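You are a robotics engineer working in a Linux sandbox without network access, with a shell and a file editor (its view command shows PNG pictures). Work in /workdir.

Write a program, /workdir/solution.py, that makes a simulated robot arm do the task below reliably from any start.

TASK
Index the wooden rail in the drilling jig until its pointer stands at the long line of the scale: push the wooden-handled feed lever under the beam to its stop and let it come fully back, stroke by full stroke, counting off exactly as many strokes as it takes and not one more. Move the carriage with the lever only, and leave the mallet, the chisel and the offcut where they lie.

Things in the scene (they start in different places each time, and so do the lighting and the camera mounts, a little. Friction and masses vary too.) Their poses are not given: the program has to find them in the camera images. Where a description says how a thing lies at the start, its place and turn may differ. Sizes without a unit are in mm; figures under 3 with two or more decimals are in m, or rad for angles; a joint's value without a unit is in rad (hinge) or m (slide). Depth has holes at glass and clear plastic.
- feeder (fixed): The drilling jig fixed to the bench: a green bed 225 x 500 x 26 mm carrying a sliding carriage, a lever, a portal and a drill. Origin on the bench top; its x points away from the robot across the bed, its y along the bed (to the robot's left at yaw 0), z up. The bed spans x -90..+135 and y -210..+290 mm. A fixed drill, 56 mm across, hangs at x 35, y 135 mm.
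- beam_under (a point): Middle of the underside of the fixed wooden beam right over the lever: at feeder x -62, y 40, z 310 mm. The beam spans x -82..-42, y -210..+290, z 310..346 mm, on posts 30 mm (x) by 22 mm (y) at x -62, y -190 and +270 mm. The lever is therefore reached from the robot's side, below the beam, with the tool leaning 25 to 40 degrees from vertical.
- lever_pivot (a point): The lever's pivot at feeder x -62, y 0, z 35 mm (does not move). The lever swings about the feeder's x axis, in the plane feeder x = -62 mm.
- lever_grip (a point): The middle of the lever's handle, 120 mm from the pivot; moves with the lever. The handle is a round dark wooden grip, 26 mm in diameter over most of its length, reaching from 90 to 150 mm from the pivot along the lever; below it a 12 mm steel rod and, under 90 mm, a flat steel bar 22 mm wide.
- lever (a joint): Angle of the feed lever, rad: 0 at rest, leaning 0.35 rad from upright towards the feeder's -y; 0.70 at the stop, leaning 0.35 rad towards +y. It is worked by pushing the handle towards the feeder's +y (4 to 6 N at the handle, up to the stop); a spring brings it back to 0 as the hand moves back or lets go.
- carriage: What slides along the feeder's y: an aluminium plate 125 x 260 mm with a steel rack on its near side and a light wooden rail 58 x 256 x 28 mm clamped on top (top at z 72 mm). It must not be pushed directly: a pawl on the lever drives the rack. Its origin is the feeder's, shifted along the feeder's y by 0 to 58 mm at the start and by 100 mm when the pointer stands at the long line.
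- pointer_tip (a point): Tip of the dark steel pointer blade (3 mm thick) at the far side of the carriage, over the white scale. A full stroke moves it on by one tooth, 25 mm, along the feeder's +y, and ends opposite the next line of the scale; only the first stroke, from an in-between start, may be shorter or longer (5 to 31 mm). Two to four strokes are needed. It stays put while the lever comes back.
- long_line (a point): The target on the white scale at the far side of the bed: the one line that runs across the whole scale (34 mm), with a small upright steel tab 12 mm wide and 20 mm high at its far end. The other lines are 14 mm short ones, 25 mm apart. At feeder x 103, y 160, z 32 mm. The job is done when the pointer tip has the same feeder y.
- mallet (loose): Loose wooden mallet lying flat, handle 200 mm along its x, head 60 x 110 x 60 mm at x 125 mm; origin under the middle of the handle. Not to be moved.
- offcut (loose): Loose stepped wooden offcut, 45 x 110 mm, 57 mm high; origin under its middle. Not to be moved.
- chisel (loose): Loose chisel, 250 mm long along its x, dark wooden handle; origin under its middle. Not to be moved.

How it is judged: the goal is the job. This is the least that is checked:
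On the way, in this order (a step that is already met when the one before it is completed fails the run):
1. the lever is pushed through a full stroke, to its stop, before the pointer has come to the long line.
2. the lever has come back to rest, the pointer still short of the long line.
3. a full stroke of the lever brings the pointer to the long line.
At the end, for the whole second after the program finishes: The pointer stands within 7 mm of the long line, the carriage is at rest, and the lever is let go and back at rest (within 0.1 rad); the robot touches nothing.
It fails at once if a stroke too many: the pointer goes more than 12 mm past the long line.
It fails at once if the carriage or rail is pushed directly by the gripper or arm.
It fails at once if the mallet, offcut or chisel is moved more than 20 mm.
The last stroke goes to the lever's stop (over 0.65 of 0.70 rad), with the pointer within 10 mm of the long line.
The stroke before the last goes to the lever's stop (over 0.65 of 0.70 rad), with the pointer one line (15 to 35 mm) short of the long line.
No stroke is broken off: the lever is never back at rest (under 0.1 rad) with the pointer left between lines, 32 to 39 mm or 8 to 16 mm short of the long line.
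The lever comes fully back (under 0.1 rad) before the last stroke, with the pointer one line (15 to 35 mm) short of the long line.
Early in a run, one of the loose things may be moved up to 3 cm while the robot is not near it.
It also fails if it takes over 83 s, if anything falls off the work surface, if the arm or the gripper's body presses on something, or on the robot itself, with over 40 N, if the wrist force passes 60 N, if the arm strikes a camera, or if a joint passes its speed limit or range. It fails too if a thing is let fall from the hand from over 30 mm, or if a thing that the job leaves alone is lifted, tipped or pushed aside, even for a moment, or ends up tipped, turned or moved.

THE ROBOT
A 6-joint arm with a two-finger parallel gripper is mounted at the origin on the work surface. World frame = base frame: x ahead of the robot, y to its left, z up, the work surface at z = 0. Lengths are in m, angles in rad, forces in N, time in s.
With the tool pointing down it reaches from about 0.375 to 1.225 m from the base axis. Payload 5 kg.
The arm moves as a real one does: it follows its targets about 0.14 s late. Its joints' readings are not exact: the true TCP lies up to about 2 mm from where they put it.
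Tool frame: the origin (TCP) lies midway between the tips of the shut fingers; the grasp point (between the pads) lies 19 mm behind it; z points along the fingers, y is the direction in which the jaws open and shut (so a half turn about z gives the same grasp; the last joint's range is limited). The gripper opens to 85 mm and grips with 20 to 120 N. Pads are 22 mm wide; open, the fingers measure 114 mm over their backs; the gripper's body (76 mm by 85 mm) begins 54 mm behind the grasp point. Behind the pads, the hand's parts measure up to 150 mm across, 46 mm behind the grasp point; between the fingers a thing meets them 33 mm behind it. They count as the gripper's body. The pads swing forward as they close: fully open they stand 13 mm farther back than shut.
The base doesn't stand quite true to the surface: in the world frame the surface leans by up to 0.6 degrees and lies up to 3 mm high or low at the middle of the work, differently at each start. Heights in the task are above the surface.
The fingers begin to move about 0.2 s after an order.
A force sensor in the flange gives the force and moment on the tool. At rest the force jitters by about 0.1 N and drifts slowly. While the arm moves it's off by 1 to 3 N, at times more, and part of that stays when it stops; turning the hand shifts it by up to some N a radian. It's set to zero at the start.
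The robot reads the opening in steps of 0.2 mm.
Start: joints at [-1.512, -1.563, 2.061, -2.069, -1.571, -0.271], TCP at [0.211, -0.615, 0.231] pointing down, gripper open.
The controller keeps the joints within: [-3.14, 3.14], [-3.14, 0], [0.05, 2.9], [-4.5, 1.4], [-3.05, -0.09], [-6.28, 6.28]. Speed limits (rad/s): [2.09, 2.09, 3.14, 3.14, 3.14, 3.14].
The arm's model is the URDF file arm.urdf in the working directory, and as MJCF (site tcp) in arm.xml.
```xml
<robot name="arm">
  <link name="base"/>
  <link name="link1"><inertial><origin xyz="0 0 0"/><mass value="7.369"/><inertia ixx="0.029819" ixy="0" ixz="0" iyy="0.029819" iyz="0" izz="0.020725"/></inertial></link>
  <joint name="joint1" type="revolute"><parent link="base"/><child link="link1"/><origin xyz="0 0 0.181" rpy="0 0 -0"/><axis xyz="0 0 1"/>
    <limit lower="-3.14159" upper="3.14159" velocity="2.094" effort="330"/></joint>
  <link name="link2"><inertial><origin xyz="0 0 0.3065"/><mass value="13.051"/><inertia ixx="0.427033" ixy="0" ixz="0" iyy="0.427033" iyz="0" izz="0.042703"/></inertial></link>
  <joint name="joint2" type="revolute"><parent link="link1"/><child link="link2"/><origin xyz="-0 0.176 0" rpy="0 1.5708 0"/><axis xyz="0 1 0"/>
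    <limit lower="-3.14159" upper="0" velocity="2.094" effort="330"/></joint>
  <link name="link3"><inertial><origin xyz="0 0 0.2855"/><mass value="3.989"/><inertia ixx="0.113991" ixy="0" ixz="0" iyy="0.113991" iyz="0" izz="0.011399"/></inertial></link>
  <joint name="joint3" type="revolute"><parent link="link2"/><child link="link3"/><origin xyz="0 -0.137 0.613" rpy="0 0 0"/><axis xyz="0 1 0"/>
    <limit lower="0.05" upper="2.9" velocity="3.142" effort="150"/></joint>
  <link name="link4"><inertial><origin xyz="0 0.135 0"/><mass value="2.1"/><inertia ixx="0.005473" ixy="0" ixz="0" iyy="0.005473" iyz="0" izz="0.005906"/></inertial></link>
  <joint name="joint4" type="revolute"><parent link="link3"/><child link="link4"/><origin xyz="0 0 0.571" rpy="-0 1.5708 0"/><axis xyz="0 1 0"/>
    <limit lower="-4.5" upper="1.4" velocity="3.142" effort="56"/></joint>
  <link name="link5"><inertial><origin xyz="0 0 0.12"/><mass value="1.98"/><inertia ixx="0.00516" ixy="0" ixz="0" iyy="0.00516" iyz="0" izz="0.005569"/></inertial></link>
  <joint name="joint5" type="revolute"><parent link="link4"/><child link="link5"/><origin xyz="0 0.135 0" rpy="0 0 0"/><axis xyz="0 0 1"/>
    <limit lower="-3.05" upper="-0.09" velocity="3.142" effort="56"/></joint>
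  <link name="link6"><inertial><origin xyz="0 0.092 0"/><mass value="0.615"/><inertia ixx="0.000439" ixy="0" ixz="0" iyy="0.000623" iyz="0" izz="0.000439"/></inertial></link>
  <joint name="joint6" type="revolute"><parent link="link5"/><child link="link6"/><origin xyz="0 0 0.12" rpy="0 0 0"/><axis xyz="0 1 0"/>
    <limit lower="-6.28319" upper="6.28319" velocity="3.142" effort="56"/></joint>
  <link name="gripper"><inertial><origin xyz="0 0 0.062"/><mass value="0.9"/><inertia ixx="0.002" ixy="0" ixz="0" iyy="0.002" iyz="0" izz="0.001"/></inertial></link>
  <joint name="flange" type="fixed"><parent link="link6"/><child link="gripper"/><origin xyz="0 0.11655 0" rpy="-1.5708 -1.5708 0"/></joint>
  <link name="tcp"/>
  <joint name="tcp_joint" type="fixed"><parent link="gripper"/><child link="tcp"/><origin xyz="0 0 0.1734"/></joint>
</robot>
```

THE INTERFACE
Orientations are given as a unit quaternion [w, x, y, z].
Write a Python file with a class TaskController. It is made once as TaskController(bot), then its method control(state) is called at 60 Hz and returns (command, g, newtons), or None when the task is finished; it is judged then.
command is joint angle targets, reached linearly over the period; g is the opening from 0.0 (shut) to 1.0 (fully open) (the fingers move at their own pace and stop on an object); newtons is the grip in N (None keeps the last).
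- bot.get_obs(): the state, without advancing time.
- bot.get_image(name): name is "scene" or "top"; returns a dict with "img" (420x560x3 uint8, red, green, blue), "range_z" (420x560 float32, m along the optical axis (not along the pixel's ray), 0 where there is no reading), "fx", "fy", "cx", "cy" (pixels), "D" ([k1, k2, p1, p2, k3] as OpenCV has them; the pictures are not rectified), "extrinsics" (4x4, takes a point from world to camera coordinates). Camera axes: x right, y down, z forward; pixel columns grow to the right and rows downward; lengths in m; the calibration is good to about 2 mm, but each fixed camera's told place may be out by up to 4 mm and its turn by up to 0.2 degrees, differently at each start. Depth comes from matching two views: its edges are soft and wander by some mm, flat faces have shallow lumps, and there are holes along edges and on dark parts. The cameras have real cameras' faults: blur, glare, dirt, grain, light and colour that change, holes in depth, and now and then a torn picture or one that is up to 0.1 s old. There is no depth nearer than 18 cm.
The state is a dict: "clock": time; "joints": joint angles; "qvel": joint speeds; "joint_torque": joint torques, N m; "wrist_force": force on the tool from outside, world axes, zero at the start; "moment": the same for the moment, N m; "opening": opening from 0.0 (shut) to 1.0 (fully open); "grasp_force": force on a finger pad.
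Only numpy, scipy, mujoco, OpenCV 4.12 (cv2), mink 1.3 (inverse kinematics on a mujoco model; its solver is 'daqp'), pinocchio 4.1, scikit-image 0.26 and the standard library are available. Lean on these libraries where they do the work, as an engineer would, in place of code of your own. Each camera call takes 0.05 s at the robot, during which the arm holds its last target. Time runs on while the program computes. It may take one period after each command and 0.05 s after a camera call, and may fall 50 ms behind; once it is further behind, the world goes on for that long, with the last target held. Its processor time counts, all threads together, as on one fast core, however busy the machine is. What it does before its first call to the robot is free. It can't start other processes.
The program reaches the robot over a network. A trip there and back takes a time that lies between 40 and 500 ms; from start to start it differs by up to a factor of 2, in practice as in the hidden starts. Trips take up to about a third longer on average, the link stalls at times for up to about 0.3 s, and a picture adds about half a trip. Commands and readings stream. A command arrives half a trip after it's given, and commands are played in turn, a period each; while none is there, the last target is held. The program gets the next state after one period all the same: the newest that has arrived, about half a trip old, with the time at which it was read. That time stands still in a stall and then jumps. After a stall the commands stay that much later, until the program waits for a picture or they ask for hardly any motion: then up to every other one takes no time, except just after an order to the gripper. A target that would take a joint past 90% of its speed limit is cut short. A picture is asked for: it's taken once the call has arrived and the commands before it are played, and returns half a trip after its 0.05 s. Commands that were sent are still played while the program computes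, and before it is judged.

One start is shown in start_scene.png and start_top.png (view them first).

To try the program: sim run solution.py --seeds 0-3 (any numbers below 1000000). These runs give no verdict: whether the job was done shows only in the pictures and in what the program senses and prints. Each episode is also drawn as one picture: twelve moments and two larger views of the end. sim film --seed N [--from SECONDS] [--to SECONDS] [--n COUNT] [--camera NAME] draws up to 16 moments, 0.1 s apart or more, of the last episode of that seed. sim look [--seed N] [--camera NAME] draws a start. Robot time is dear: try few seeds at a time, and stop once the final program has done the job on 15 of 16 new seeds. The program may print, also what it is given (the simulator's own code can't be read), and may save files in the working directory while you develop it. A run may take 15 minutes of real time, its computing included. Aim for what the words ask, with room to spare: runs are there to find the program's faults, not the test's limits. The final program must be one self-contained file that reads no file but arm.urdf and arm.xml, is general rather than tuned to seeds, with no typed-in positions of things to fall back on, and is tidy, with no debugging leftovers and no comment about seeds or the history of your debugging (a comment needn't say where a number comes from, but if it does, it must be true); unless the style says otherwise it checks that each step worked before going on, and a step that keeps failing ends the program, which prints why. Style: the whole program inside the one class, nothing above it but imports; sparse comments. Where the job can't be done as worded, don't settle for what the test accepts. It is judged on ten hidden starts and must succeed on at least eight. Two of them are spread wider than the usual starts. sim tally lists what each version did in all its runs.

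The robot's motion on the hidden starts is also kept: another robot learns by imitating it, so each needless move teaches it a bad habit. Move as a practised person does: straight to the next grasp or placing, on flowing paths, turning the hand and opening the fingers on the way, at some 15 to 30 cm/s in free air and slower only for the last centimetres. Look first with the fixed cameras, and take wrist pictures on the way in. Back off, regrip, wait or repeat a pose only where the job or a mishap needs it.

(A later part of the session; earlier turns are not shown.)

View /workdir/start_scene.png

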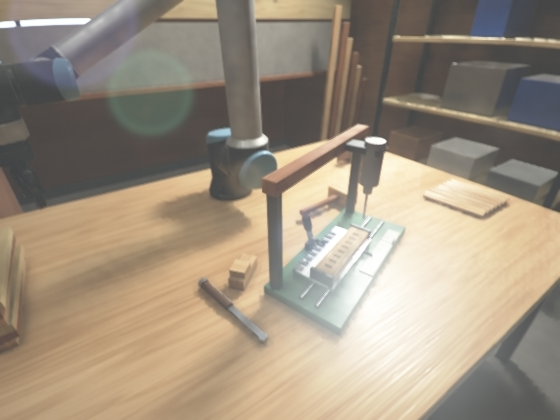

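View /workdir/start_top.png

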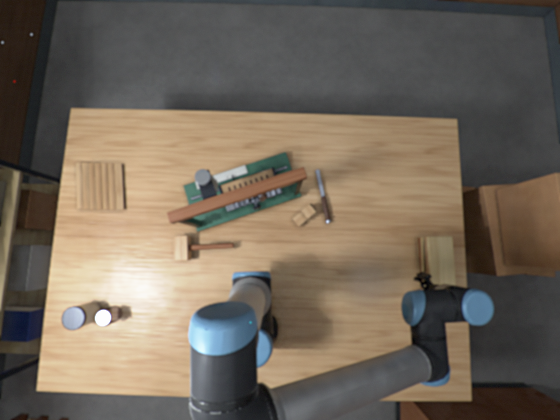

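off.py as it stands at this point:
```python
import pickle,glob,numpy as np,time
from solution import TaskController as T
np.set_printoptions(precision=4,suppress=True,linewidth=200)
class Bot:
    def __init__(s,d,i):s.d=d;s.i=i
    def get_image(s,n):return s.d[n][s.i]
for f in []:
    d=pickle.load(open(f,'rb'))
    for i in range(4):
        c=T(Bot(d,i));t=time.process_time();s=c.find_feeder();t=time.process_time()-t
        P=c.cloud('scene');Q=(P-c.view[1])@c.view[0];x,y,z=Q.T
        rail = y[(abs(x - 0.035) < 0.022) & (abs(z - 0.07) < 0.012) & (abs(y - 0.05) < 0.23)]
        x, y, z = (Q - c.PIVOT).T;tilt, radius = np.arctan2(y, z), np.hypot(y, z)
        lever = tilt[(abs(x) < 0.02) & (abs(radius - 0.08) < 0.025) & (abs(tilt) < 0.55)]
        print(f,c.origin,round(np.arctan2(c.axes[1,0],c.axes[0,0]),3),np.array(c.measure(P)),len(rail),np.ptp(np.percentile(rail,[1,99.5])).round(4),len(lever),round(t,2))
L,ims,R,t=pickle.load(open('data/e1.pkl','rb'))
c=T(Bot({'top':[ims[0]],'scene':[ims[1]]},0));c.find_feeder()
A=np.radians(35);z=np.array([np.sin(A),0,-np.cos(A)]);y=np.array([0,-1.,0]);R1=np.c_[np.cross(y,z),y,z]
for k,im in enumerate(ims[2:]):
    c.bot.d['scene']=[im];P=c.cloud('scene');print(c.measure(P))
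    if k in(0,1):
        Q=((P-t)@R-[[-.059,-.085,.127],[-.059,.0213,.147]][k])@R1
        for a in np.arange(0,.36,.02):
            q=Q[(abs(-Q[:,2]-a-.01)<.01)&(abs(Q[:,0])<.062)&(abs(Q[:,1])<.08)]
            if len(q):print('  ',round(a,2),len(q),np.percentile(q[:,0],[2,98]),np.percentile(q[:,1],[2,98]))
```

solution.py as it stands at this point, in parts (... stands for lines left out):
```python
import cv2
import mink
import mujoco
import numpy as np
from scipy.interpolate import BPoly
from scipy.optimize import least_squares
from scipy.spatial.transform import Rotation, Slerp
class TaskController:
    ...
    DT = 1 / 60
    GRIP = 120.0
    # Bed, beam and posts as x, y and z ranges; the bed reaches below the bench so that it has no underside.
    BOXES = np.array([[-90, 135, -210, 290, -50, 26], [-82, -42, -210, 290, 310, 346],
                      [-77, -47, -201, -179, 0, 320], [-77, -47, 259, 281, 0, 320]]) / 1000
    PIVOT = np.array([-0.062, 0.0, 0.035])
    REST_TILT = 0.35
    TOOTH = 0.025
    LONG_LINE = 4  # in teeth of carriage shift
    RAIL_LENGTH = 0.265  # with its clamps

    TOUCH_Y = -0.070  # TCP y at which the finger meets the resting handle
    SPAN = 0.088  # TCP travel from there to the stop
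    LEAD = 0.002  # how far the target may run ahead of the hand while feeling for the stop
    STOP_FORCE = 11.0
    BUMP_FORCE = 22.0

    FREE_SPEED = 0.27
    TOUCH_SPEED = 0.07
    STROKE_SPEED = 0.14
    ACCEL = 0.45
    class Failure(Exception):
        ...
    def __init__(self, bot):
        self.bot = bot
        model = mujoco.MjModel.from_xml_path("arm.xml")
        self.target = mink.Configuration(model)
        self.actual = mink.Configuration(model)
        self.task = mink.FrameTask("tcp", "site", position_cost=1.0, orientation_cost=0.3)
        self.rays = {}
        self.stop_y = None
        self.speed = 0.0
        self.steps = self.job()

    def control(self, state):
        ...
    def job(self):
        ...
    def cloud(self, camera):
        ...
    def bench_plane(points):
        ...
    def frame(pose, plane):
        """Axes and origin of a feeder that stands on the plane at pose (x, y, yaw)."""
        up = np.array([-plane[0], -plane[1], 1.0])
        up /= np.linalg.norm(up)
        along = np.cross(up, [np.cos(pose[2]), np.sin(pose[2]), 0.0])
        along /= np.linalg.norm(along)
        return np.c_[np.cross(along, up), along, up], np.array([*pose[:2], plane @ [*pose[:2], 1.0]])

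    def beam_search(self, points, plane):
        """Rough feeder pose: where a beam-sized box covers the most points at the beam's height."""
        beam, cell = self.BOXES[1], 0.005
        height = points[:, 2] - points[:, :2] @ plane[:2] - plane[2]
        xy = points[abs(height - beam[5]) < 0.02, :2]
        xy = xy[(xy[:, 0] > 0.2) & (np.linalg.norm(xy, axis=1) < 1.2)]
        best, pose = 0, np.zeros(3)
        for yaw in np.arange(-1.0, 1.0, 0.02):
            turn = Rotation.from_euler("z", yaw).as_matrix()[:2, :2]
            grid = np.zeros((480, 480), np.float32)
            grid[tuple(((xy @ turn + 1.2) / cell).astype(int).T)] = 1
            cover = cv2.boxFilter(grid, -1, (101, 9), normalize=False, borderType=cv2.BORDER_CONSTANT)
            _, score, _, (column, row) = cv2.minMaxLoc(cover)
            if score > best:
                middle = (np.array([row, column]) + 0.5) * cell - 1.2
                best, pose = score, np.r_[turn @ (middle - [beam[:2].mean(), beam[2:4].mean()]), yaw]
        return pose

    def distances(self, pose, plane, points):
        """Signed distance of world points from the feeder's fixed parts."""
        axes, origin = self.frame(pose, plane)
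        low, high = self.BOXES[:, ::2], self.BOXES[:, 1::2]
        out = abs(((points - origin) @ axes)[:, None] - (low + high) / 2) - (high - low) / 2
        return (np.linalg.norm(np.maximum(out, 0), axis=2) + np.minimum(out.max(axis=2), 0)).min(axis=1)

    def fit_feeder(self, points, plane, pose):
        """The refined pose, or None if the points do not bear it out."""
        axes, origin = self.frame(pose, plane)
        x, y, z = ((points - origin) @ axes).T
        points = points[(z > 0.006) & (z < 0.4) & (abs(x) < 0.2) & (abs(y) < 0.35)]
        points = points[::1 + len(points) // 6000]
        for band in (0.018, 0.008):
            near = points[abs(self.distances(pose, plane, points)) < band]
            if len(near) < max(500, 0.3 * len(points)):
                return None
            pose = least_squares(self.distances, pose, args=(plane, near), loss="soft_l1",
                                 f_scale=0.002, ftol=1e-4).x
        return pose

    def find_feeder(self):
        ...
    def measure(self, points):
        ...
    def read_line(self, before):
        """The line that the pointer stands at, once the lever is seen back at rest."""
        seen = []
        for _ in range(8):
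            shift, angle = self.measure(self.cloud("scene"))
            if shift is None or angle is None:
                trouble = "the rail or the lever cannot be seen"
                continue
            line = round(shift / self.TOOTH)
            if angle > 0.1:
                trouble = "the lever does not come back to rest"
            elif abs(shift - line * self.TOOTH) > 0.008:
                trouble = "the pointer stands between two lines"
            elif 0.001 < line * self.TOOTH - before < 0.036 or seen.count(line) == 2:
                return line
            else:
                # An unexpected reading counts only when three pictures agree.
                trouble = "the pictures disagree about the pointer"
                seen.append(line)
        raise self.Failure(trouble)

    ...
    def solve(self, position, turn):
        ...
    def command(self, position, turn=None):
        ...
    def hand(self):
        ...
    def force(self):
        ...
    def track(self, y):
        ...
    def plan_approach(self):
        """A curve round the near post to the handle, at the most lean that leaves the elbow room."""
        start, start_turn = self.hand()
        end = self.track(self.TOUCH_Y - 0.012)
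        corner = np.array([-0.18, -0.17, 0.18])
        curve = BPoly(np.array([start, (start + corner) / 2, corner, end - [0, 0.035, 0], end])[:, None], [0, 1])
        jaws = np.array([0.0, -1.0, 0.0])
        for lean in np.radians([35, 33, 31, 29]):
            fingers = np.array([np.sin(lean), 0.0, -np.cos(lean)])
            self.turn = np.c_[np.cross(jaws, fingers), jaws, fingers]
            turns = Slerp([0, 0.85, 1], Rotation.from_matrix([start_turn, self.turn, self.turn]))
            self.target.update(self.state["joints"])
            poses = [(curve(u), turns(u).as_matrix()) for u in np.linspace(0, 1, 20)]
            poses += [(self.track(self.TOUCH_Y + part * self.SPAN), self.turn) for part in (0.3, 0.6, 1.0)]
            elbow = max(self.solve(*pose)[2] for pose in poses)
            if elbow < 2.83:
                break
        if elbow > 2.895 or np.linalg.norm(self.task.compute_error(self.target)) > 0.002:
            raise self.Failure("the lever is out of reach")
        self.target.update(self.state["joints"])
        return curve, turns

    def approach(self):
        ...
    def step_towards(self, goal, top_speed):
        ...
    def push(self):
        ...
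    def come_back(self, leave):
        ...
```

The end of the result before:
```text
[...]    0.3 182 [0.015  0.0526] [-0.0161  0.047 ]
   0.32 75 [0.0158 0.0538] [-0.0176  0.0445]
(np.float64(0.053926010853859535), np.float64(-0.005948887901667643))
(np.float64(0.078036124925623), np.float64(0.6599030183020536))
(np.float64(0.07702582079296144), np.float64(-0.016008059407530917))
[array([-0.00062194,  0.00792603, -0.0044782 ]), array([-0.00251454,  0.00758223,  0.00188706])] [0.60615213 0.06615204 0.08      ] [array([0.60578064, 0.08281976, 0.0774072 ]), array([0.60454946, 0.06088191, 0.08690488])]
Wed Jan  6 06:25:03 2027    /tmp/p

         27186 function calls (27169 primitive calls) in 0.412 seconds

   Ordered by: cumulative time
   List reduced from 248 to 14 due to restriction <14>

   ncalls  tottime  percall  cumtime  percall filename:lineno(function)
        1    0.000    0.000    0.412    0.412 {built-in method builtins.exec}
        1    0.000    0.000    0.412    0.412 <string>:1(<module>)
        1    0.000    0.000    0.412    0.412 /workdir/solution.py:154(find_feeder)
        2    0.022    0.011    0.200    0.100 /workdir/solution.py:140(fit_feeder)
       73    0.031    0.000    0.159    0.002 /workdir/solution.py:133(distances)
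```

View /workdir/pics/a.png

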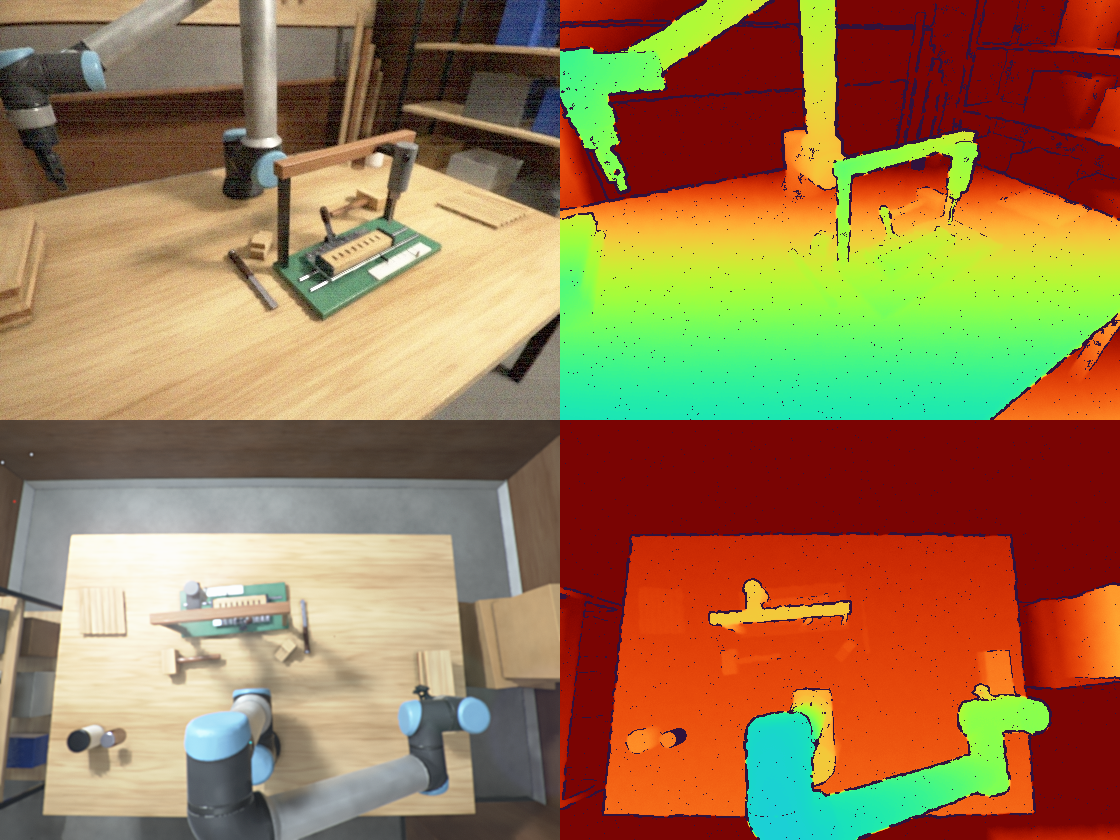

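```bash
cd /workdir; python3 - <<'E'
s=open('solution.py').read()
a=s.index('    def beam_search');b=s.index('    def distances')
s=s[:a]+'''    def beam_search(self, points, plane):
        """Rough feeder pose: where a beam-sized box covers the most points at the beam's height."""
        beam, cell = self.BOXES[1], 0.01
        height = points[:, 2] - points[:, :2] @ plane[:2] - plane[2]
        xy = points[abs(height - beam[5]) < 0.02, :2]
        xy = xy[(xy[:, 0] > 0.2) & (np.linalg.norm(xy, axis=1) < 1.2)]
        best, pose = 0, np.zeros(3)
        for yaw in np.arange(-1.0, 1.0, 0.02):
            turn = np.array([[np.cos(yaw), -np.sin(yaw)], [np.sin(yaw), np.cos(yaw)]])
            turned = xy @ turn
            grid = np.zeros((240, 240), np.float32)
            np.add.at(grid, tuple(((turned + 1.2) / cell).astype(int).T), 1)
            cover = cv2.boxFilter(grid, -1, (51, 3), normalize=False, borderType=cv2.BORDER_CONSTANT)
            _, score, _, (column, row) = cv2.minMaxLoc(cover)
            if score > best:
                middle = (np.array([row, column]) + 0.5) * cell - 1.2
                on_beam = turned[np.all(abs(turned - middle) < [0.03, 0.3], axis=1)]
                middle = np.percentile(on_beam, [1, 99], axis=0).mean(axis=0)
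                best, pose = score, np.r_[turn @ (middle - [beam[:2].mean(), beam[2:4].mean()]), yaw]
        return pose

'''+s[b:]
s=s.replace("// 6000]","// 4000]").replace("(0.018, 0.008)","(0.02, 0.008)")
s=s.replace("    RAIL_LENGTH = 0.265  # with its clamps\n","    RAIL_LENGTH = 0.256\n")
s=s.replace("        self.bot = bot\n","        self.bot = bot\n        cv2.setNumThreads(1)\n")
s=s.replace("if angle > 0.1:","if angle > 0.06:")
open('solution.py','w').write(s)
E
sed -i 's/^for f in \[\]:/for f in sorted(glob.glob("data\/c*.pkl")):/; s/if k in(0,1):/if 0:/' off.py; OPENBLAS_NUM_THREADS=1 python3 off.py
cat > clr.py <<'E'
import numpy as np,itertools,sys
from solution import TaskController as T
q0=np.array([-1.512,-1.563,2.061,-2.069,-1.571,-0.271])
H=[]
for a in np.arange(0,.34,.01):
    if a<.15:
        w=np.interp(a,[0,.038,.06,.08,.11,.13],[.015,.015,.052,.066,.064,.045]);t=.011 if a<.038 else .02
        H+=[(x,y,-a) for x in(-t,t) for y in np.linspace(-w,w,7)]
    if a>.07:
        r=.043 if a<.17 else .05
        H+=[(r*np.cos(p),r*np.sin(p),-a) for p in np.arange(0,6.28,.4)]
H=np.array(H)
def seg(a,b,n=12):return np.linspace(a,b,n)
def sd(Q,B):
    lo,hi=B[:,::2],B[:,1::2];o=abs(Q[:,None]-(lo+hi)/2)-(hi-lo)/2
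    return (np.linalg.norm(np.maximum(o,0),axis=2)+np.minimum(o.max(2),0)).min(0)
for X,Y,yaw in itertools.product((.5,.55,.72),(-.18,0,.15),(-.45,0,.55)):
    c=T(None);c.axes,c.origin=c.frame(np.array([X,Y,yaw]),np.zeros(3));c.state={'joints':q0,'wrist_force':np.zeros(3)}
    try:
        m=np.ones(4);Q=[];e=0;sc=1;wb=1
        def gen():
            yield from c.approach()
            for y in np.arange(-.08,.022,.002):yield c.command(c.track(y))
        for q,_,_ in gen():
            Q.append(q);P=c.target.get_transform_frame_to_world('tcp','site').as_matrix()
            W=(H@P[:3,:3].T+P[:3,3]-c.origin)@c.axes;m=np.minimum(m,sd(W,c.BOXES));e=max(e,np.linalg.norm(W[:2*7].mean(0)-c.position))
            x=c.target.data.xpos;R=c.target.data.xmat.reshape(-1,3,3)
            up=seg(x[2],x[2]+R[2][:,2]*.613);base=seg([0,0,0],[0,0,.2]);sh=seg(x[1],x[2])
            wr=np.r_[seg(x[4],x[5]),seg(x[5],x[6]),seg(x[6],x[7])]
            D=lambda a,b:np.linalg.norm(a[:,None]-b,axis=2).min()
            sc=min(sc,D(wr,up)-.06-.05,D(wr,np.r_[base,sh])-.085-.05)
            wb=min(wb,sd((wr-c.origin)@c.axes,c.BOXES).min()-.06)
        Q=np.array(Q)
        print(X,Y,yaw,'lean',round(np.degrees(np.arcsin(c.turn[0,2]))),'beam,post',(m[1:3]*1e3).round(),'wrist-jig',round(wb*1e3),'self',round(sc*1e3),'q3',Q[:,2].max().round(2),'q2',Q[:,1].min().round(2),'v',(abs(np.diff(Q,axis=0)).max()*60).round(2),'err',round(e*1e3,1),'T',round(len(Q)/60-.85,1))
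    except T.Failure as ex:print(X,Y,yaw,ex)
E
OPENBLAS_NUM_THREADS=1 python3 clr.py
```

```text
data/c0_11055.pkl [ 0.6464 -0.0599 -0.0021] 0.351 [ 0.0074 -0.0633] 1215 0.2508 24 0.27
data/c0_11055.pkl [ 0.6457 -0.0586 -0.002 ] 0.35 [ 0.0073 -0.0559] 1231 0.2511 23 0.55
data/c0_11055.pkl [ 0.6457 -0.0587 -0.002 ] 0.349 [ 0.0075 -0.0708] 1252 0.2502 24 0.44
data/c0_11055.pkl [ 0.6464 -0.0597 -0.0021] 0.351 [ 0.008 -0.061] 1261 0.2513 24 0.36
data/c1_7254.pkl [ 0.6019 -0.0154  0.0022] -0.005 [ 0.0322 -0.0257] 998 0.2495 34 0.98
data/c1_7254.pkl [ 0.6018 -0.0155  0.0022] -0.006 [ 0.0318 -0.0484] 955 0.2511 34 0.83
data/c1_7254.pkl [ 0.6019 -0.0162  0.0022] -0.006 [ 0.0319 -0.0515] 1001 0.2508 33 0.66
data/c1_7254.pkl [ 0.6019 -0.0162  0.0021] -0.004 [ 0.0322 -0.0399] 1001 0.2501 38 0.46
data/c2_12489.pkl [ 0.6242 -0.1279 -0.0056] 0.404 [ 0.0394 -0.0498] 1151 0.2491 38 0.59
data/c2_12489.pkl [ 0.6233 -0.127  -0.0056] 0.401 [ 0.0386 -0.051 ] 1158 0.2505 34 0.55
data/c2_12489.pkl [ 0.6246 -0.1278 -0.0056] 0.402 [ 0.0392 -0.0576] 1189 0.25 30 0.47
data/c2_12489.pkl [ 0.6244 -0.1292 -0.0057] 0.403 [ 0.0387 -0.0562] 1192 0.2494 35 0.55
data/c3_10826.pkl [ 0.5512 -0.0763  0.0053] -0.047 [ 0.0453 -0.0214] 844 0.2495 31 0.54
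data/c3_10826.pkl [ 0.5518 -0.0759  0.0053] -0.042 [ 0.0445 -0.0299] 800 0.2481 38 0.63
data/c3_10826.pkl [ 0.5511 -0.0746  0.0052] -0.049 [ 0.045  -0.0103] 836 0.2488 34 0.68
data/c3_10826.pkl [ 0.5515 -0.0754  0.0054] -0.046 [ 0.0438 -0.0305] 836 0.2499 33 0.6
data/c4_9799.pkl [ 0.672  -0.0699  0.0008] -0.01 [ 0.0313 -0.0404] 1278 0.2519 44 0.57
data/c4_9799.pkl [ 0.6719 -0.0694  0.0008] -0.014 [ 0.031  -0.0394] 1270 0.2525 39 0.4
data/c4_9799.pkl [ 0.6717 -0.0694  0.0008] -0.012 [ 0.0314 -0.0297] 1242 0.2519 37 0.45
data/c4_9799.pkl [ 0.6719 -0.0695  0.0008] -0.012 [ 0.0312 -0.0408] 1283 0.2528 27 0.37
data/c5_10914.pkl [ 0.6043  0.0818 -0.0016] 0.083 [ 0.0009 -0.0277] 816 0.2496 23 0.39
data/c5_10914.pkl [ 0.6042  0.0815 -0.0015] 0.083 [ 0.0012 -0.0419] 796 0.2494 22 0.42
data/c5_10914.pkl [ 0.6043  0.0823 -0.0014] 0.082 [-0.0001 -0.0608] 808 0.2492 17 0.43
data/c5_10914.pkl [ 0.6043  0.0827 -0.0016] 0.083 [ 0.0005 -0.0426] 863 0.2513 20 0.41
(np.float64(0.04478752806225399), np.float64(-0.00026135170836838473))
(np.float64(0.04908808636039609), np.float64(0.6416672241544287))
(np.float64(0.049205127307235114), np.float64(-0.008652106876107957))
(np.float64(0.07341497837055094), np.float64(0.657871286647328))
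(np.float64(0.07231313348244721), np.float64(-0.01803892305887911))
0.5 -0.18 -0.45 lean 35 beam,post [31. 20.] wrist-jig 19 self 45 q3 2.83 q2 -2.15 v 0.77 err 0.0 T 2.6
0.5 -0.18 0 lean 35 beam,post [32. 24.] wrist-jig 19 self 81 q3 2.76 q2 -2.03 v 0.6 err 0.0 T 2.5
0.5 -0.18 0.55 lean 35 beam,post [32. 24.] wrist-jig 19 self 188 q3 2.58 q2 -1.88 v 1.01 err 0.0 T 2.5
0.5 0 -0.45 lean 29 beam,post [16. 11.] wrist-jig 2 self 29 q3 2.85 q2 -2.49 v 0.93 err 0.0 T 3.2
0.5 0 0 lean 33 beam,post [26. 21.] wrist-jig 14 self 44 q3 2.83 q2 -2.24 v 0.61 err 0.0 T 3.0
0.5 0 0.55 lean 35 beam,post [32. 24.] wrist-jig 19 self 94 q3 2.74 q2 -2.14 v 0.89 err 0.0 T 3.1
0.5 0.15 -0.45 lean 31 beam,post [21.  6.] wrist-jig 8 self 50 q3 2.82 q2 -2.69 v 1.31 err 0.0 T 3.7
0.5 0.15 0 lean 29 beam,post [16. 17.] wrist-jig 2 self 52 q3 2.81 q2 -2.43 v 0.78 err 0.0 T 3.6
0.5 0.15 0.55 lean 35 beam,post [32. 24.] wrist-jig 19 self 64 q3 2.79 q2 -2.1 v 0.73 err 0.0 T 3.6
0.55 -0.18 -0.45 lean 35 beam,post [32. 22.] wrist-jig 19 self 84 q3 2.76 q2 -2.02 v 0.79 err 0.0 T 2.6
0.55 -0.18 0 lean 35 beam,post [32. 24.] wrist-jig 19 self 117 q3 2.7 q2 -1.85 v 0.56 err 0.0 T 2.6
0.55 -0.18 0.55 lean 35 beam,post [32. 25.] wrist-jig 19 self 215 q3 2.53 q2 -1.77 v 1.0 err 0.0 T 2.7
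0.55 0 -0.45 lean 33 beam,post [26. 14.] wrist-jig 14 self 48 q3 2.83 q2 -2.32 v 0.95 err 0.0 T 3.2
0.55 0 0 lean 35 beam,post [32. 23.] wrist-jig 19 self 76 q3 2.78 q2 -2.1 v 0.61 err 0.0 T 3.1
0.55 0 0.55 lean 35 beam,post [32. 24.] wrist-jig 19 self 126 q3 2.69 q2 -1.94 v 0.85 err 0.0 T 3.2
0.55 0.15 -0.45 lean 35 beam,post [32.  8.] wrist-jig 19 self 69 q3 2.78 q2 -2.51 v 1.15 err 0.0 T 3.7
0.55 0.15 0 lean 35 beam,post [32. 23.] wrist-jig 19 self 60 q3 2.8 q2 -2.3 v 0.85 err 0.0 T 3.6
0.55 0.15 0.55 lean 35 beam,post [32. 24.] wrist-jig 19 self 106 q3 2.72 q2 -1.99 v 0.73 err 0.0 T 3.6
0.72 -0.18 -0.45 lean 35 beam,post [32. 23.] wrist-jig 19 self 234 q3 2.49 q2 -1.78 v 0.62 err 0.0 T 3.0
0.72 -0.18 0 lean 35 beam,post [32. 24.] wrist-jig 19 self 261 q3 2.44 q2 -1.66 v 0.48 err 0.0 T 3.0
0.72 -0.18 0.55 lean 35 beam,post [32. 25.] wrist-jig 19 self 313 q3 2.31 q2 -1.58 v 0.93 err 0.0 T 3.2
0.72 0 -0.45 lean 35 beam,post [32. 19.] wrist-jig 19 self 191 q3 2.57 q2 -1.95 v 0.65 err 0.0 T 3.5
0.72 0 0 lean 35 beam,post [32. 24.] wrist-jig 19 self 234 q3 2.49 q2 -1.81 v 0.54 err 0.0 T 3.5
0.72 0 0.55 lean 35 beam,post [32. 25.] wrist-jig 19 self 266 q3 2.42 q2 -1.67 v 0.81 err 0.0 T 3.6
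0.72 0.15 -0.45 lean 35 beam,post [32. 14.] wrist-jig 19 self 176 q3 2.6 q2 -2.07 v 0.78 err 0.0 T 4.0
0.72 0.15 0 lean 35 beam,post [32. 24.] wrist-jig 19 self 206 q3 2.55 q2 -1.94 v 0.59 err 0.0 T 3.9
0.72 0.15 0.55 lean 35 beam,post [32. 25.] wrist-jig 19 self 260 q3 2.44 q2 -1.77 v 0.73 err 0.0 T 4.0
```

```bash
cd /workdir; sed -i 's/corner = np.array(\[-0.18, -0.17, 0.18\])/corner = np.array([-0.21, -0.16, 0.18])/; s/elbow < 2.83/elbow < 2.85/' solution.py; OPENBLAS_NUM_THREADS=1 python3 clr.py | head -18
cat > mkdev.sh <<'X'
cp solution.py dev.py; cat >> dev.py <<'E'

import pickle
Base = TaskController
class TaskController(Base):
    log=None
    def measure(s,p):
        r=Base.measure(s,p);print('meas',s.bot.get_obs()['clock'],r);return r
    def control(s,st):
        r=Base.control(s,st)
        if s.log is None:s.log=[]
        s.log.append([st['clock'],*s.position,*s.hand()[0],*(s.force()-getattr(s,'tare',0)),st['grasp_force']])
        if r is None:
            L=np.array(s.log);i=np.argmax(L[:,10]>.4)
            print('pose',s.origin.round(3),round(np.arctan2(s.axes[1,0],s.axes[0,0]),2),'touch',L[i-1:i+1,5].round(4),'stop',s.stop_y,'span',s.stop_y-L[i-1,5])
            pickle.dump(L,open('/workdir/data/l_%d.pkl'%(s.origin[0]*1e3),'wb'))
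        return r
E
X
sh mkdev.sh; sim run dev.py --seeds 0-3
```

```text
0.5 -0.18 -0.45 lean 35 beam,post [32. 25.] wrist-jig 19 self 43 q3 2.83 q2 -2.2 v 0.83 err 0.0 T 2.6
0.5 -0.18 0 lean 35 beam,post [32. 25.] wrist-jig 19 self 81 q3 2.76 q2 -2.03 v 0.64 err 0.0 T 2.5
0.5 -0.18 0.55 lean 35 beam,post [32. 26.] wrist-jig 19 self 188 q3 2.58 q2 -1.88 v 0.9 err 0.0 T 2.5
0.5 0 -0.45 lean 29 beam,post [16. 18.] wrist-jig 2 self 27 q3 2.86 q2 -2.57 v 1.02 err 0.0 T 3.2
0.5 0 0 lean 35 beam,post [32. 25.] wrist-jig 19 self 33 q3 2.85 q2 -2.32 v 0.77 err 0.0 T 3.1
0.5 0 0.55 lean 35 beam,post [32. 26.] wrist-jig 19 self 94 q3 2.74 q2 -2.14 v 0.79 err 0.0 T 3.1
0.5 0.15 -0.45 lean 33 beam,post [26. 16.] wrist-jig 14 self 41 q3 2.84 q2 -2.82 v 1.57 err 0.0 T 3.7
0.5 0.15 0 lean 31 beam,post [21. 21.] wrist-jig 8 self 37 q3 2.84 q2 -2.54 v 0.94 err 0.0 T 3.6
0.5 0.15 0.55 lean 35 beam,post [32. 26.] wrist-jig 19 self 64 q3 2.79 q2 -2.14 v 0.67 err 0.0 T 3.6
0.55 -0.18 -0.45 lean 35 beam,post [32. 25.] wrist-jig 19 self 80 q3 2.77 q2 -2.07 v 0.83 err 0.0 T 2.7
0.55 -0.18 0 lean 35 beam,post [32. 25.] wrist-jig 19 self 117 q3 2.7 q2 -1.85 v 0.51 err 0.0 T 2.6
0.55 -0.18 0.55 lean 35 beam,post [32. 26.] wrist-jig 19 self 215 q3 2.53 q2 -1.77 v 0.89 err 0.0 T 2.7
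0.55 0 -0.45 lean 35 beam,post [32. 24.] wrist-jig 19 self 35 q3 2.85 q2 -2.42 v 1.11 err 0.0 T 3.3
0.55 0 0 lean 35 beam,post [32. 25.] wrist-jig 19 self 74 q3 2.78 q2 -2.15 v 0.66 err 0.0 T 3.1
0.55 0 0.55 lean 35 beam,post [32. 26.] wrist-jig 19 self 126 q3 2.69 q2 -1.94 v 0.77 err 0.0 T 3.1
0.55 0.15 -0.45 lean 35 beam,post [32. 18.] wrist-jig 19 self 65 q3 2.79 q2 -2.58 v 1.27 err 0.0 T 3.8
0.55 0.15 0 lean 35 beam,post [32. 25.] wrist-jig 19 self 57 q3 2.81 q2 -2.38 v 0.93 err 0.0 T 3.6
0.55 0.15 0.55 lean 35 beam,post [32. 26.] wrist-jig 19 self 106 q3 2.72 q2 -2.02 v 0.66 err 0.0 T 3.6
seed 0: ran (13.79 s, 0.3 s of it while the program computed)
  peaks (forces smoothed over 0.04 s; joint_speed as a share of its limit): {'wrist_N': 18.58, 'joint_speed': 0.2}
  printed:
    meas 0.65 (np.float64(0.04512451431407789), np.float64(-0.021428239483553713))
    Pointer starts 55 mm short of the long line
    meas 6.7833 (np.float64(0.04822431793617267), np.float64(-0.01394246891824169))
    Stroke 1: 2 line(s) to go
    meas 9.5667 (np.float64(0.07176143944508853), np.float64(-3.575867567484625e-05))
    Stroke 2: 1 line(s) to go
    meas 12.45 (np.float64(0.09713416417596572), np.float64(-0.006000823072320638))
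    Stroke 3: 0 line(s) to go
    Done: pointer at the long line, lever at rest
    pose [ 0.551 -0.077  0.005] -0.05 touch [-0.071 -0.069] stop 0.019665624062053667 span 0.09066447550710749
seed 1: ran (13.76 s, 0.39 s of it while the program computed)
  peaks (forces smoothed over 0.04 s; joint_speed as a share of its limit): {'wrist_N': 28.4, 'joint_speed': 0.21}
  printed:
    meas 0.7417 (np.float64(0.039924447135164784), np.float64(-0.05471146591541809))
    Pointer starts 60 mm short of the long line
    meas 6.625 (np.float64(0.04845015950177829), np.float64(-0.04963789282117376))
    Stroke 1: 2 line(s) to go
    meas 9.4667 (np.float64(0.07269681412492121), np.float64(-0.03852047699924166))
    Stroke 2: 1 line(s) to go
    meas 12.4 (np.float64(0.09606941916148048), np.float64(-0.05667533682029624))
    Stroke 3: 0 line(s) to go
    Done: pointer at the long line, lever at rest
    pose [ 0.624 -0.129 -0.006] 0.4 touch [-0.027  -0.0258] stop 0.014366119986333156 span 0.04133554104011221
seed 2: ran (14.67 s, 0.4 s of it while the program computed)
  peaks (forces smoothed over 0.04 s; joint_speed as a share of its limit): {'wrist_N': 18.88, 'joint_speed': 0.21}
  printed:
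    meas 0.8167 (np.float64(0.032146536470014545), np.float64(-0.034427373231602054))
    Pointer starts 68 mm short of the long line
    meas 7.5167 (np.float64(0.04680804586302646), np.float64(-0.04360197481947847))
    Stroke 1: 2 line(s) to go
    meas 10.3917 (np.float64(0.07386702158307301), np.float64(-0.028556041621398187))
    Stroke 2: 1 line(s) to go
    meas 13.3167 (np.float64(0.09735923299547088), np.float64(-0.046726145387693374))
    Stroke 3: 0 line(s) to go
    Done: pointer at the long line, lever at rest
    pose [ 0.602 -0.016  0.002] -0.01 touch [-0.071  -0.0658] stop 0.017931081865713135 span 0.08889056185594862
seed 3: ran (17.75 s, 0.38 s of it while the program computed)
  peaks (forces smoothed over 0.04 s; joint_speed as a share of its limit): {'wrist_N': 17.91, 'joint_speed': 0.18}
  printed:
    meas 0.8 (np.float64(0.0066708062324882245), np.float64(-0.061682932154352166))
    Pointer starts 93 mm short of the long line
    meas 7.2417 (np.float64(0.022518606544981654), np.float64(-0.06374738072431363))
    Stroke 1: 3 line(s) to go
    meas 10.2 (np.float64(0.048178628137134624), np.float64(-0.060710492485291034))
    Stroke 2: 2 line(s) to go
    meas 13.1583 (np.float64(0.07288110109713791), np.float64(-0.06191960574938249))
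    Stroke 3: 1 line(s) to go
    meas 16.3667 (np.float64(0.09704042831481902), np.float64(-0.06198426680719604))
    Stroke 4: 0 line(s) to go
    Done: pointer at the long line, lever at rest
    pose [ 0.646 -0.059 -0.002] 0.35 touch [-0.072  -0.0689] stop 0.017572343604426166 span 0.08953371187802976
seed 0 drawn, picture: /workdir/pics/film_11_0.png
seed 1 drawn, picture: /workdir/pics/film_11_1.png
seed 2 drawn, picture: /workdir/pics/film_11_2.png
seed 3 drawn, picture: /workdir/pics/film_11_3.png
4 run
```

```bash
cd /workdir; ls data; python3 -c "
import pickle,numpy as np,glob
np.set_printoptions(precision=1,suppress=True,linewidth=200,threshold=100000)
L=pickle.load(open(glob.glob('data/l_62*')[0],'rb'));L[:,1:7]*=1e3;L[:,0]*=10;print(L[(L[:,0]>34)&(L[:,0]<92)][::3])"
```

View /workdir/pics/film_11_1.png

```text
c0_11055.pkl
c1_7254.pkl
c2_12489.pkl
c3_10826.pkl
c4_9799.pkl
c5_10914.pkl
e1.pkl
l_551.pkl
l_601.pkl
l_623.pkl
l_645.pkl
[[  34.2  -69.5  -98.2  130.5 -100.1 -116.5  139.8    1.5    0.2    1.7    0. ]
 [  34.6  -65.9  -94.9  129.3  -95.  -113.9  138.3   -0.7    0.1    1.6    0. ]
 [  35.2  -62.9  -91.5  128.3  -87.5 -109.8  136.    -2.3    1.3   -0.     0. ]
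 [  35.8  -60.6  -88.   127.5  -82.2 -106.8  134.4   -0.6   -0.    -0.5    0. ]
 [  36.2  -59.2  -84.3  127.1  -78.3 -104.3  133.2    0.3   -0.6   -0.9    0. ]
 [  36.5  -59.   -80.7  127.   -75.2 -102.3  132.3   -0.1    0.4   -0.8    0. ]
 [  37.2  -59.   -75.9  127.   -69.8  -98.1  130.5    0.3    0.3    0.6    0. ]
 [  37.8  -59.   -70.1  127.   -65.8  -94.2  129.2    0.8    0.7    0.5    0. ]
 [  38.2  -59.   -63.2  129.4  -63.4  -91.3  128.4    1.4    0.1    0.     0. ]
 [  38.8  -59.   -56.2  131.9  -60.8  -86.5  127.5    0.4   -0.     0.6    0. ]
 [  39.2  -59.   -49.2  134.2  -60.1  -83.9  127.3   -0.2    1.    -0.4    0. ]
 [  39.8  -59.   -42.2  136.5  -59.5  -79.3  127.3  -14.2   -3.7    0.     0. ]
 [  40.2  -59.   -35.2  138.6  -59.5  -75.1  127.2   -9.2   -1.4   -1.3    0. ]
 [  40.7  -59.   -28.2  140.6  -59.4  -69.   128.1   -7.9   -0.8   -0.7    0. ]
 [  41.2  -59.   -21.2  142.3  -59.4  -61.4  130.1   -9.4   -2.    -1.1    0. ]
 [  41.8  -59.   -14.3  143.8  -59.4  -54.6  132.3   -8.    -1.8   -0.8    0. ]
 [  42.2  -59.    -8.   144.9  -59.3  -47.7  134.5   -7.3   -2.3   -1.7    0. ]
 [  42.8  -59.    -2.5  145.7  -59.2  -40.8  136.9   -2.8   -2.1    1.6    0. ]
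 [  43.2  -59.     2.2  146.2  -59.1  -33.9  139.    -4.1   -1.8    1.8    0. ]
 [  43.8  -59.     6.   146.5  -59.   -27.   140.9    0.7   -1.2    2.     0.3]
 [  44.2  -59.     9.1  146.7  -59.   -21.1  142.3    0.2   -2.9   -1.     1.2]
 [  44.8  -59.    11.3  146.9  -59.   -13.5  143.8    0.    -2.    -0.7    1.1]
 [  45.2  -59.    12.6  146.9  -59.    -7.5  144.9    1.9   -2.1   -0.9    1.2]
 [  45.8  -59.    13.   146.9  -59.    -2.4  145.6    0.9   -2.8    0.6    1.1]
 [  46.2  -59.    13.   146.9  -59.     2.1  146.2    1.1   -4.4   -1.6    1.9]
 [  46.8  -59.    13.   146.9  -59.     5.6  146.6   -0.1   -5.1   -2.4    2. ]
 [  47.2  -59.    13.   146.9  -59.     8.1  146.7    0.3   -4.2   -1.9    1.9]
 [  47.8  -59.    13.   146.9  -59.1   10.6  146.9    0.1   -3.9   -0.9    1.9]
 [  48.2  -59.    13.5  146.9  -59.1   11.7  146.9    0.5   -3.9   -1.5    1.9]
 [  48.8  -59.    14.2  147.   -59.    12.2  147.     0.4   -4.6   -0.9    1.9]
 [  49.2  -59.    14.5  147.   -59.1   12.5  147.     0.1   -4.7   -1.4    1.9]
 [  49.5  -59.    14.6  147.   -59.1   12.6  147.     0.1   -5.2   -1.5    1.9]
 [  50.2  -59.    14.8  147.   -59.1   12.8  147.1    0.    -5.2   -1.3    1.9]
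 [  50.8  -59.    15.2  147.   -59.1   13.2  147.1   -0.    -4.5   -1.5    1.9]
 [  51.3  -59.    15.7  147.   -59.1   13.7  147.1    1.1   -6.3   -1.8    2.6]
 [  51.8  -59.    15.9  147.   -59.1   13.9  147.1    0.4   -7.3   -2.3    3. ]
 [  52.2  -59.    16.   147.   -59.1   14.   147.2    1.    -8.5   -3.1    3.4]
 [  52.7  -59.    16.2  147.   -59.1   14.2  147.2    1.3   -9.6   -4.3    3.9]
 [  53.   -59.    16.3  147.   -59.1   14.3  147.2    1.1  -11.4   -4.6    4.3]
 [  53.7  -59.    15.5  147.   -59.1   14.6  147.3    1.4  -13.4   -5.2    5.2]
 [  54.2  -59.    13.6  146.9  -59.1   14.8  147.3    1.6  -14.8   -6.1    5.6]
 [  54.6  -59.    10.6  146.8  -59.1   14.8  147.4    1.3  -15.3   -5.6    5.9]
 [  55.1  -59.     6.5  146.6  -59.1   14.9  147.4    1.6  -16.2   -6.7    6.1]
 [  55.8  -59.     1.3  146.1  -59.2   14.7  147.4    0.9  -13.4   -5.     5.2]
 [  56.2  -59.    -5.1  145.3  -59.1   14.   147.3   -2.2   -4.5    1.     2.9]
 [  56.8  -59.   -12.1  144.2  -59.    12.5  147.2   -0.7    0.3    4.2    1.4]
 [  57.2  -59.   -19.1  142.8  -59.    10.3  147.    -1.4   -0.3    3.1    1.3]
 [  57.8  -59.   -26.1  141.1  -58.9    6.4  146.8   -0.6    0.9    3.7    1.2]
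 [  58.2  -59.   -33.1  139.2  -58.9    2.9  146.5   -0.9    0.7    2.9    1.1]
 [  58.8  -59.   -40.1  137.2  -58.9   -3.5  145.8   -0.4   -0.     3.5    1.1]
 [  59.3  -59.   -47.1  134.9  -58.8  -10.9  144.7   -0.1   -0.7    3.1    1.1]
 [  59.7  -59.   -54.1  132.6  -58.8  -15.4  143.8   -1.8   -0.4    2.9    1.1]
 [  60.2  -59.   -60.4  130.4  -58.8  -22.2  142.4    0.5   -0.1    3.     1.1]
 [  60.8  -59.   -65.9  128.5  -58.9  -30.4  140.3   -8.6   -1.8    8.3    0. ]
 [  61.3  -59.   -70.6  127.   -59.1  -38.7  138.   -23.2   -1.3   10.     0. ]
 [  61.8  -59.   -74.5  127.   -59.4  -44.7  136.1  -29.4   -1.7   11.2    0. ]
 [  62.2  -59.   -77.6  127.   -59.4  -51.7  134.   -23.8   -2.4   12.     3. ]
 [  62.8  -59.   -79.9  127.   -59.5  -57.9  131.8  -16.    -2.2    4.5    1.7]
 [  63.3  -59.   -81.3  127.   -59.5  -64.2  129.3  -14.5   -0.8   -1.7    0.1]
 [  63.8  -59.   -81.6  127.   -59.6  -68.1  127.9  -14.3    0.4   -2.4    0. ]
 [  66.8  -59.   -80.4  127.   -59.3  -81.5  126.9   -6.3   -1.1    0.4    0. ]
 [  67.2  -59.   -78.2  127.   -59.2  -81.7  126.9   -5.8   -2.     2.9    0. ]
 [  67.8  -59.   -74.8  127.   -59.2  -82.   127.1   -5.6   -1.7    2.8    0. ]
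 [  68.3  -59.   -70.3  127.   -59.1  -81.8  127.1   -5.9   -2.     2.8    0. ]
 [  68.7  -59.   -64.7  128.9  -59.1  -81.6  127.2   -5.4   -2.6    4.1    0. ]
 [  69.1  -59.   -58.   131.3  -59.1  -80.8  127.3   -8.6   -3.2    4.5    0. ]
 [  69.7  -59.   -51.   133.7  -59.2  -78.4  127.1   -7.1   -1.2    0.6    0. ]
 [  70.2  -59.   -44.   136.   -59.3  -75.1  127.    -8.7   -2.8    0.3    0. ]
 [  70.6  -59.   -37.   138.1  -59.3  -71.7  127.4   -9.1   -2.8   -0.8    0. ]
 [  71.2  -59.   -30.   140.1  -59.4  -64.5  129.1   -9.2   -0.8   -0.     0. ]
 [  71.8  -59.   -23.   141.9  -59.4  -58.3  131.    -9.6   -0.9   -1.5    0. ]
 [  72.2  -59.   -16.   143.4  -59.4  -52.8  132.9  -10.6   -1.5   -2.2    0. ]
 [  72.8  -59.    -9.4  144.7  -59.4  -44.7  135.4  -11.2   -3.9    0.3    0. ]
 [  73.2  -59.    -3.5  145.5  -59.2  -40.1  137.2   -6.7   -3.7    2.8    0. ]
 [  73.7  -59.     1.5  146.1  -59.1  -35.1  138.8   -8.3   -3.4    3.8    0. ]
 [  74.1  -59.     5.7  146.5  -59.1  -29.7  140.4   -0.3   -5.6   -4.7    3.1]
 [  74.8  -59.     9.1  146.7  -59.1  -20.5  142.4    0.5   -3.2   -0.7    1.7]
 [  75.2  -59.    11.7  146.9  -59.1  -14.9  143.5   -0.4   -3.5   -1.8    1.9]
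 [  75.8  -59.    13.4  146.9  -59.1   -7.8  144.8   -0.6   -3.9   -2.1    2. ]
 [  76.3  -59.    14.3  147.   -59.1   -1.6  145.7   -0.2   -4.1   -2.     1.9]
 [  76.8  -59.    14.3  147.   -59.1    2.2  146.2   -0.3   -5.1   -2.     1.9]
 [  77.   -59.    14.3  147.   -59.1    4.3  146.4   -0.4   -4.5   -1.5    1.9]
 [  77.8  -59.    14.3  147.   -59.     9.2  146.8   -0.1   -4.3   -1.     1.9]
 [  78.2  -59.    14.3  147.   -59.1   11.1  146.9   -0.7   -3.7   -0.3    1.9]
 [  78.7  -59.    14.6  147.   -59.1   12.6  147.    -0.2   -4.    -1.7    1.9]
 [  79.2  -59.    15.3  147.   -59.1   13.5  147.    -0.5   -4.7   -1.5    1.9]
 [  79.8  -59.    15.7  147.   -59.    13.7  147.1    0.9   -6.9   -2.4    2.5]
 [  80.1  -59.    15.8  147.   -59.1   13.8  147.1    0.5   -6.9   -2.1    2.6]
 [  80.8  -59.    15.9  147.   -59.1   13.9  147.2    0.8   -7.9   -2.7    3. ]
 [  81.2  -59.    16.1  147.   -59.1   14.1  147.2    1.5  -10.1   -3.1    3.8]
 [  81.6  -59.    16.2  147.   -59.1   14.3  147.2    1.8  -11.3   -4.3    4.4]
 [  82.3  -59.    15.8  147.   -59.1   14.6  147.3    1.7  -13.1   -5.4    5.2]
 [  82.8  -59.    14.3  147.   -59.1   14.7  147.4    0.8  -14.    -5.3    5.6]
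 [  83.2  -59.    11.7  146.9  -59.1   14.8  147.4    1.7  -15.3   -6.2    5.8]
 [  83.8  -59.     8.   146.7  -59.1   14.9  147.4    1.1  -15.8   -5.5    6.1]
 [  84.   -59.     3.1  146.3  -59.1   14.9  147.4    1.6  -16.    -6.1    6.1]
 [  84.8  -59.    -2.9  145.6  -59.2   14.4  147.4   -0.4   -9.2   -2.1    4.1]
 [  85.2  -59.    -9.8  144.6  -59.1   13.3  147.3   -1.7    0.1    3.3    1.3]
 [  85.8  -59.   -16.8  143.3  -59.    11.2  147.1   -0.5   -0.3    3.4    1.3]
 [  86.2  -59.   -23.8  141.7  -58.9    7.9  146.9    0.     0.2    4.1    1.2]
 [  86.7  -59.   -30.8  139.9  -58.9    4.4  146.7   -1.1    0.6    3.5    1.2]
 [  87.2  -59.   -37.8  137.9  -58.9   -1.6  146.    -0.1   -0.2    2.8    1.1]
 [  87.6  -59.   -44.8  135.7  -58.9   -5.6  145.5    0.5   -0.8    3.2    1.1]
 [  88.2  -59.   -51.8  133.4  -58.9  -14.3  144.    -0.5   -2.1    3.2    1.1]
 [  88.8  -59.   -58.4  131.1  -58.8  -21.2  142.6   -0.5   -1.5    3.3    1.1]
 [  89.2  -59.   -64.2  129.1  -58.9  -28.1  140.9   -4.7    0.2    3.6    0.1]
 [  89.7  -59.   -69.1  127.3  -59.   -33.9  139.3  -15.7   -1.7    8.5    0. ]
 [  90.2  -59.   -73.3  127.   -59.3  -42.3  136.9  -26.7   -3.3   11.6    0.2]
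 [  90.8  -59.   -76.6  127.   -59.3  -49.5  134.9  -26.3   -4.7   13.5    2.5]
 [  91.2  -59.   -79.1  127.   -59.4  -56.1  132.7  -18.9   -3.     6.6    2.5]
 [  91.5  -59.   -80.8  127.   -59.4  -59.1  131.5  -15.8   -2.4    3.     1.2]]
```

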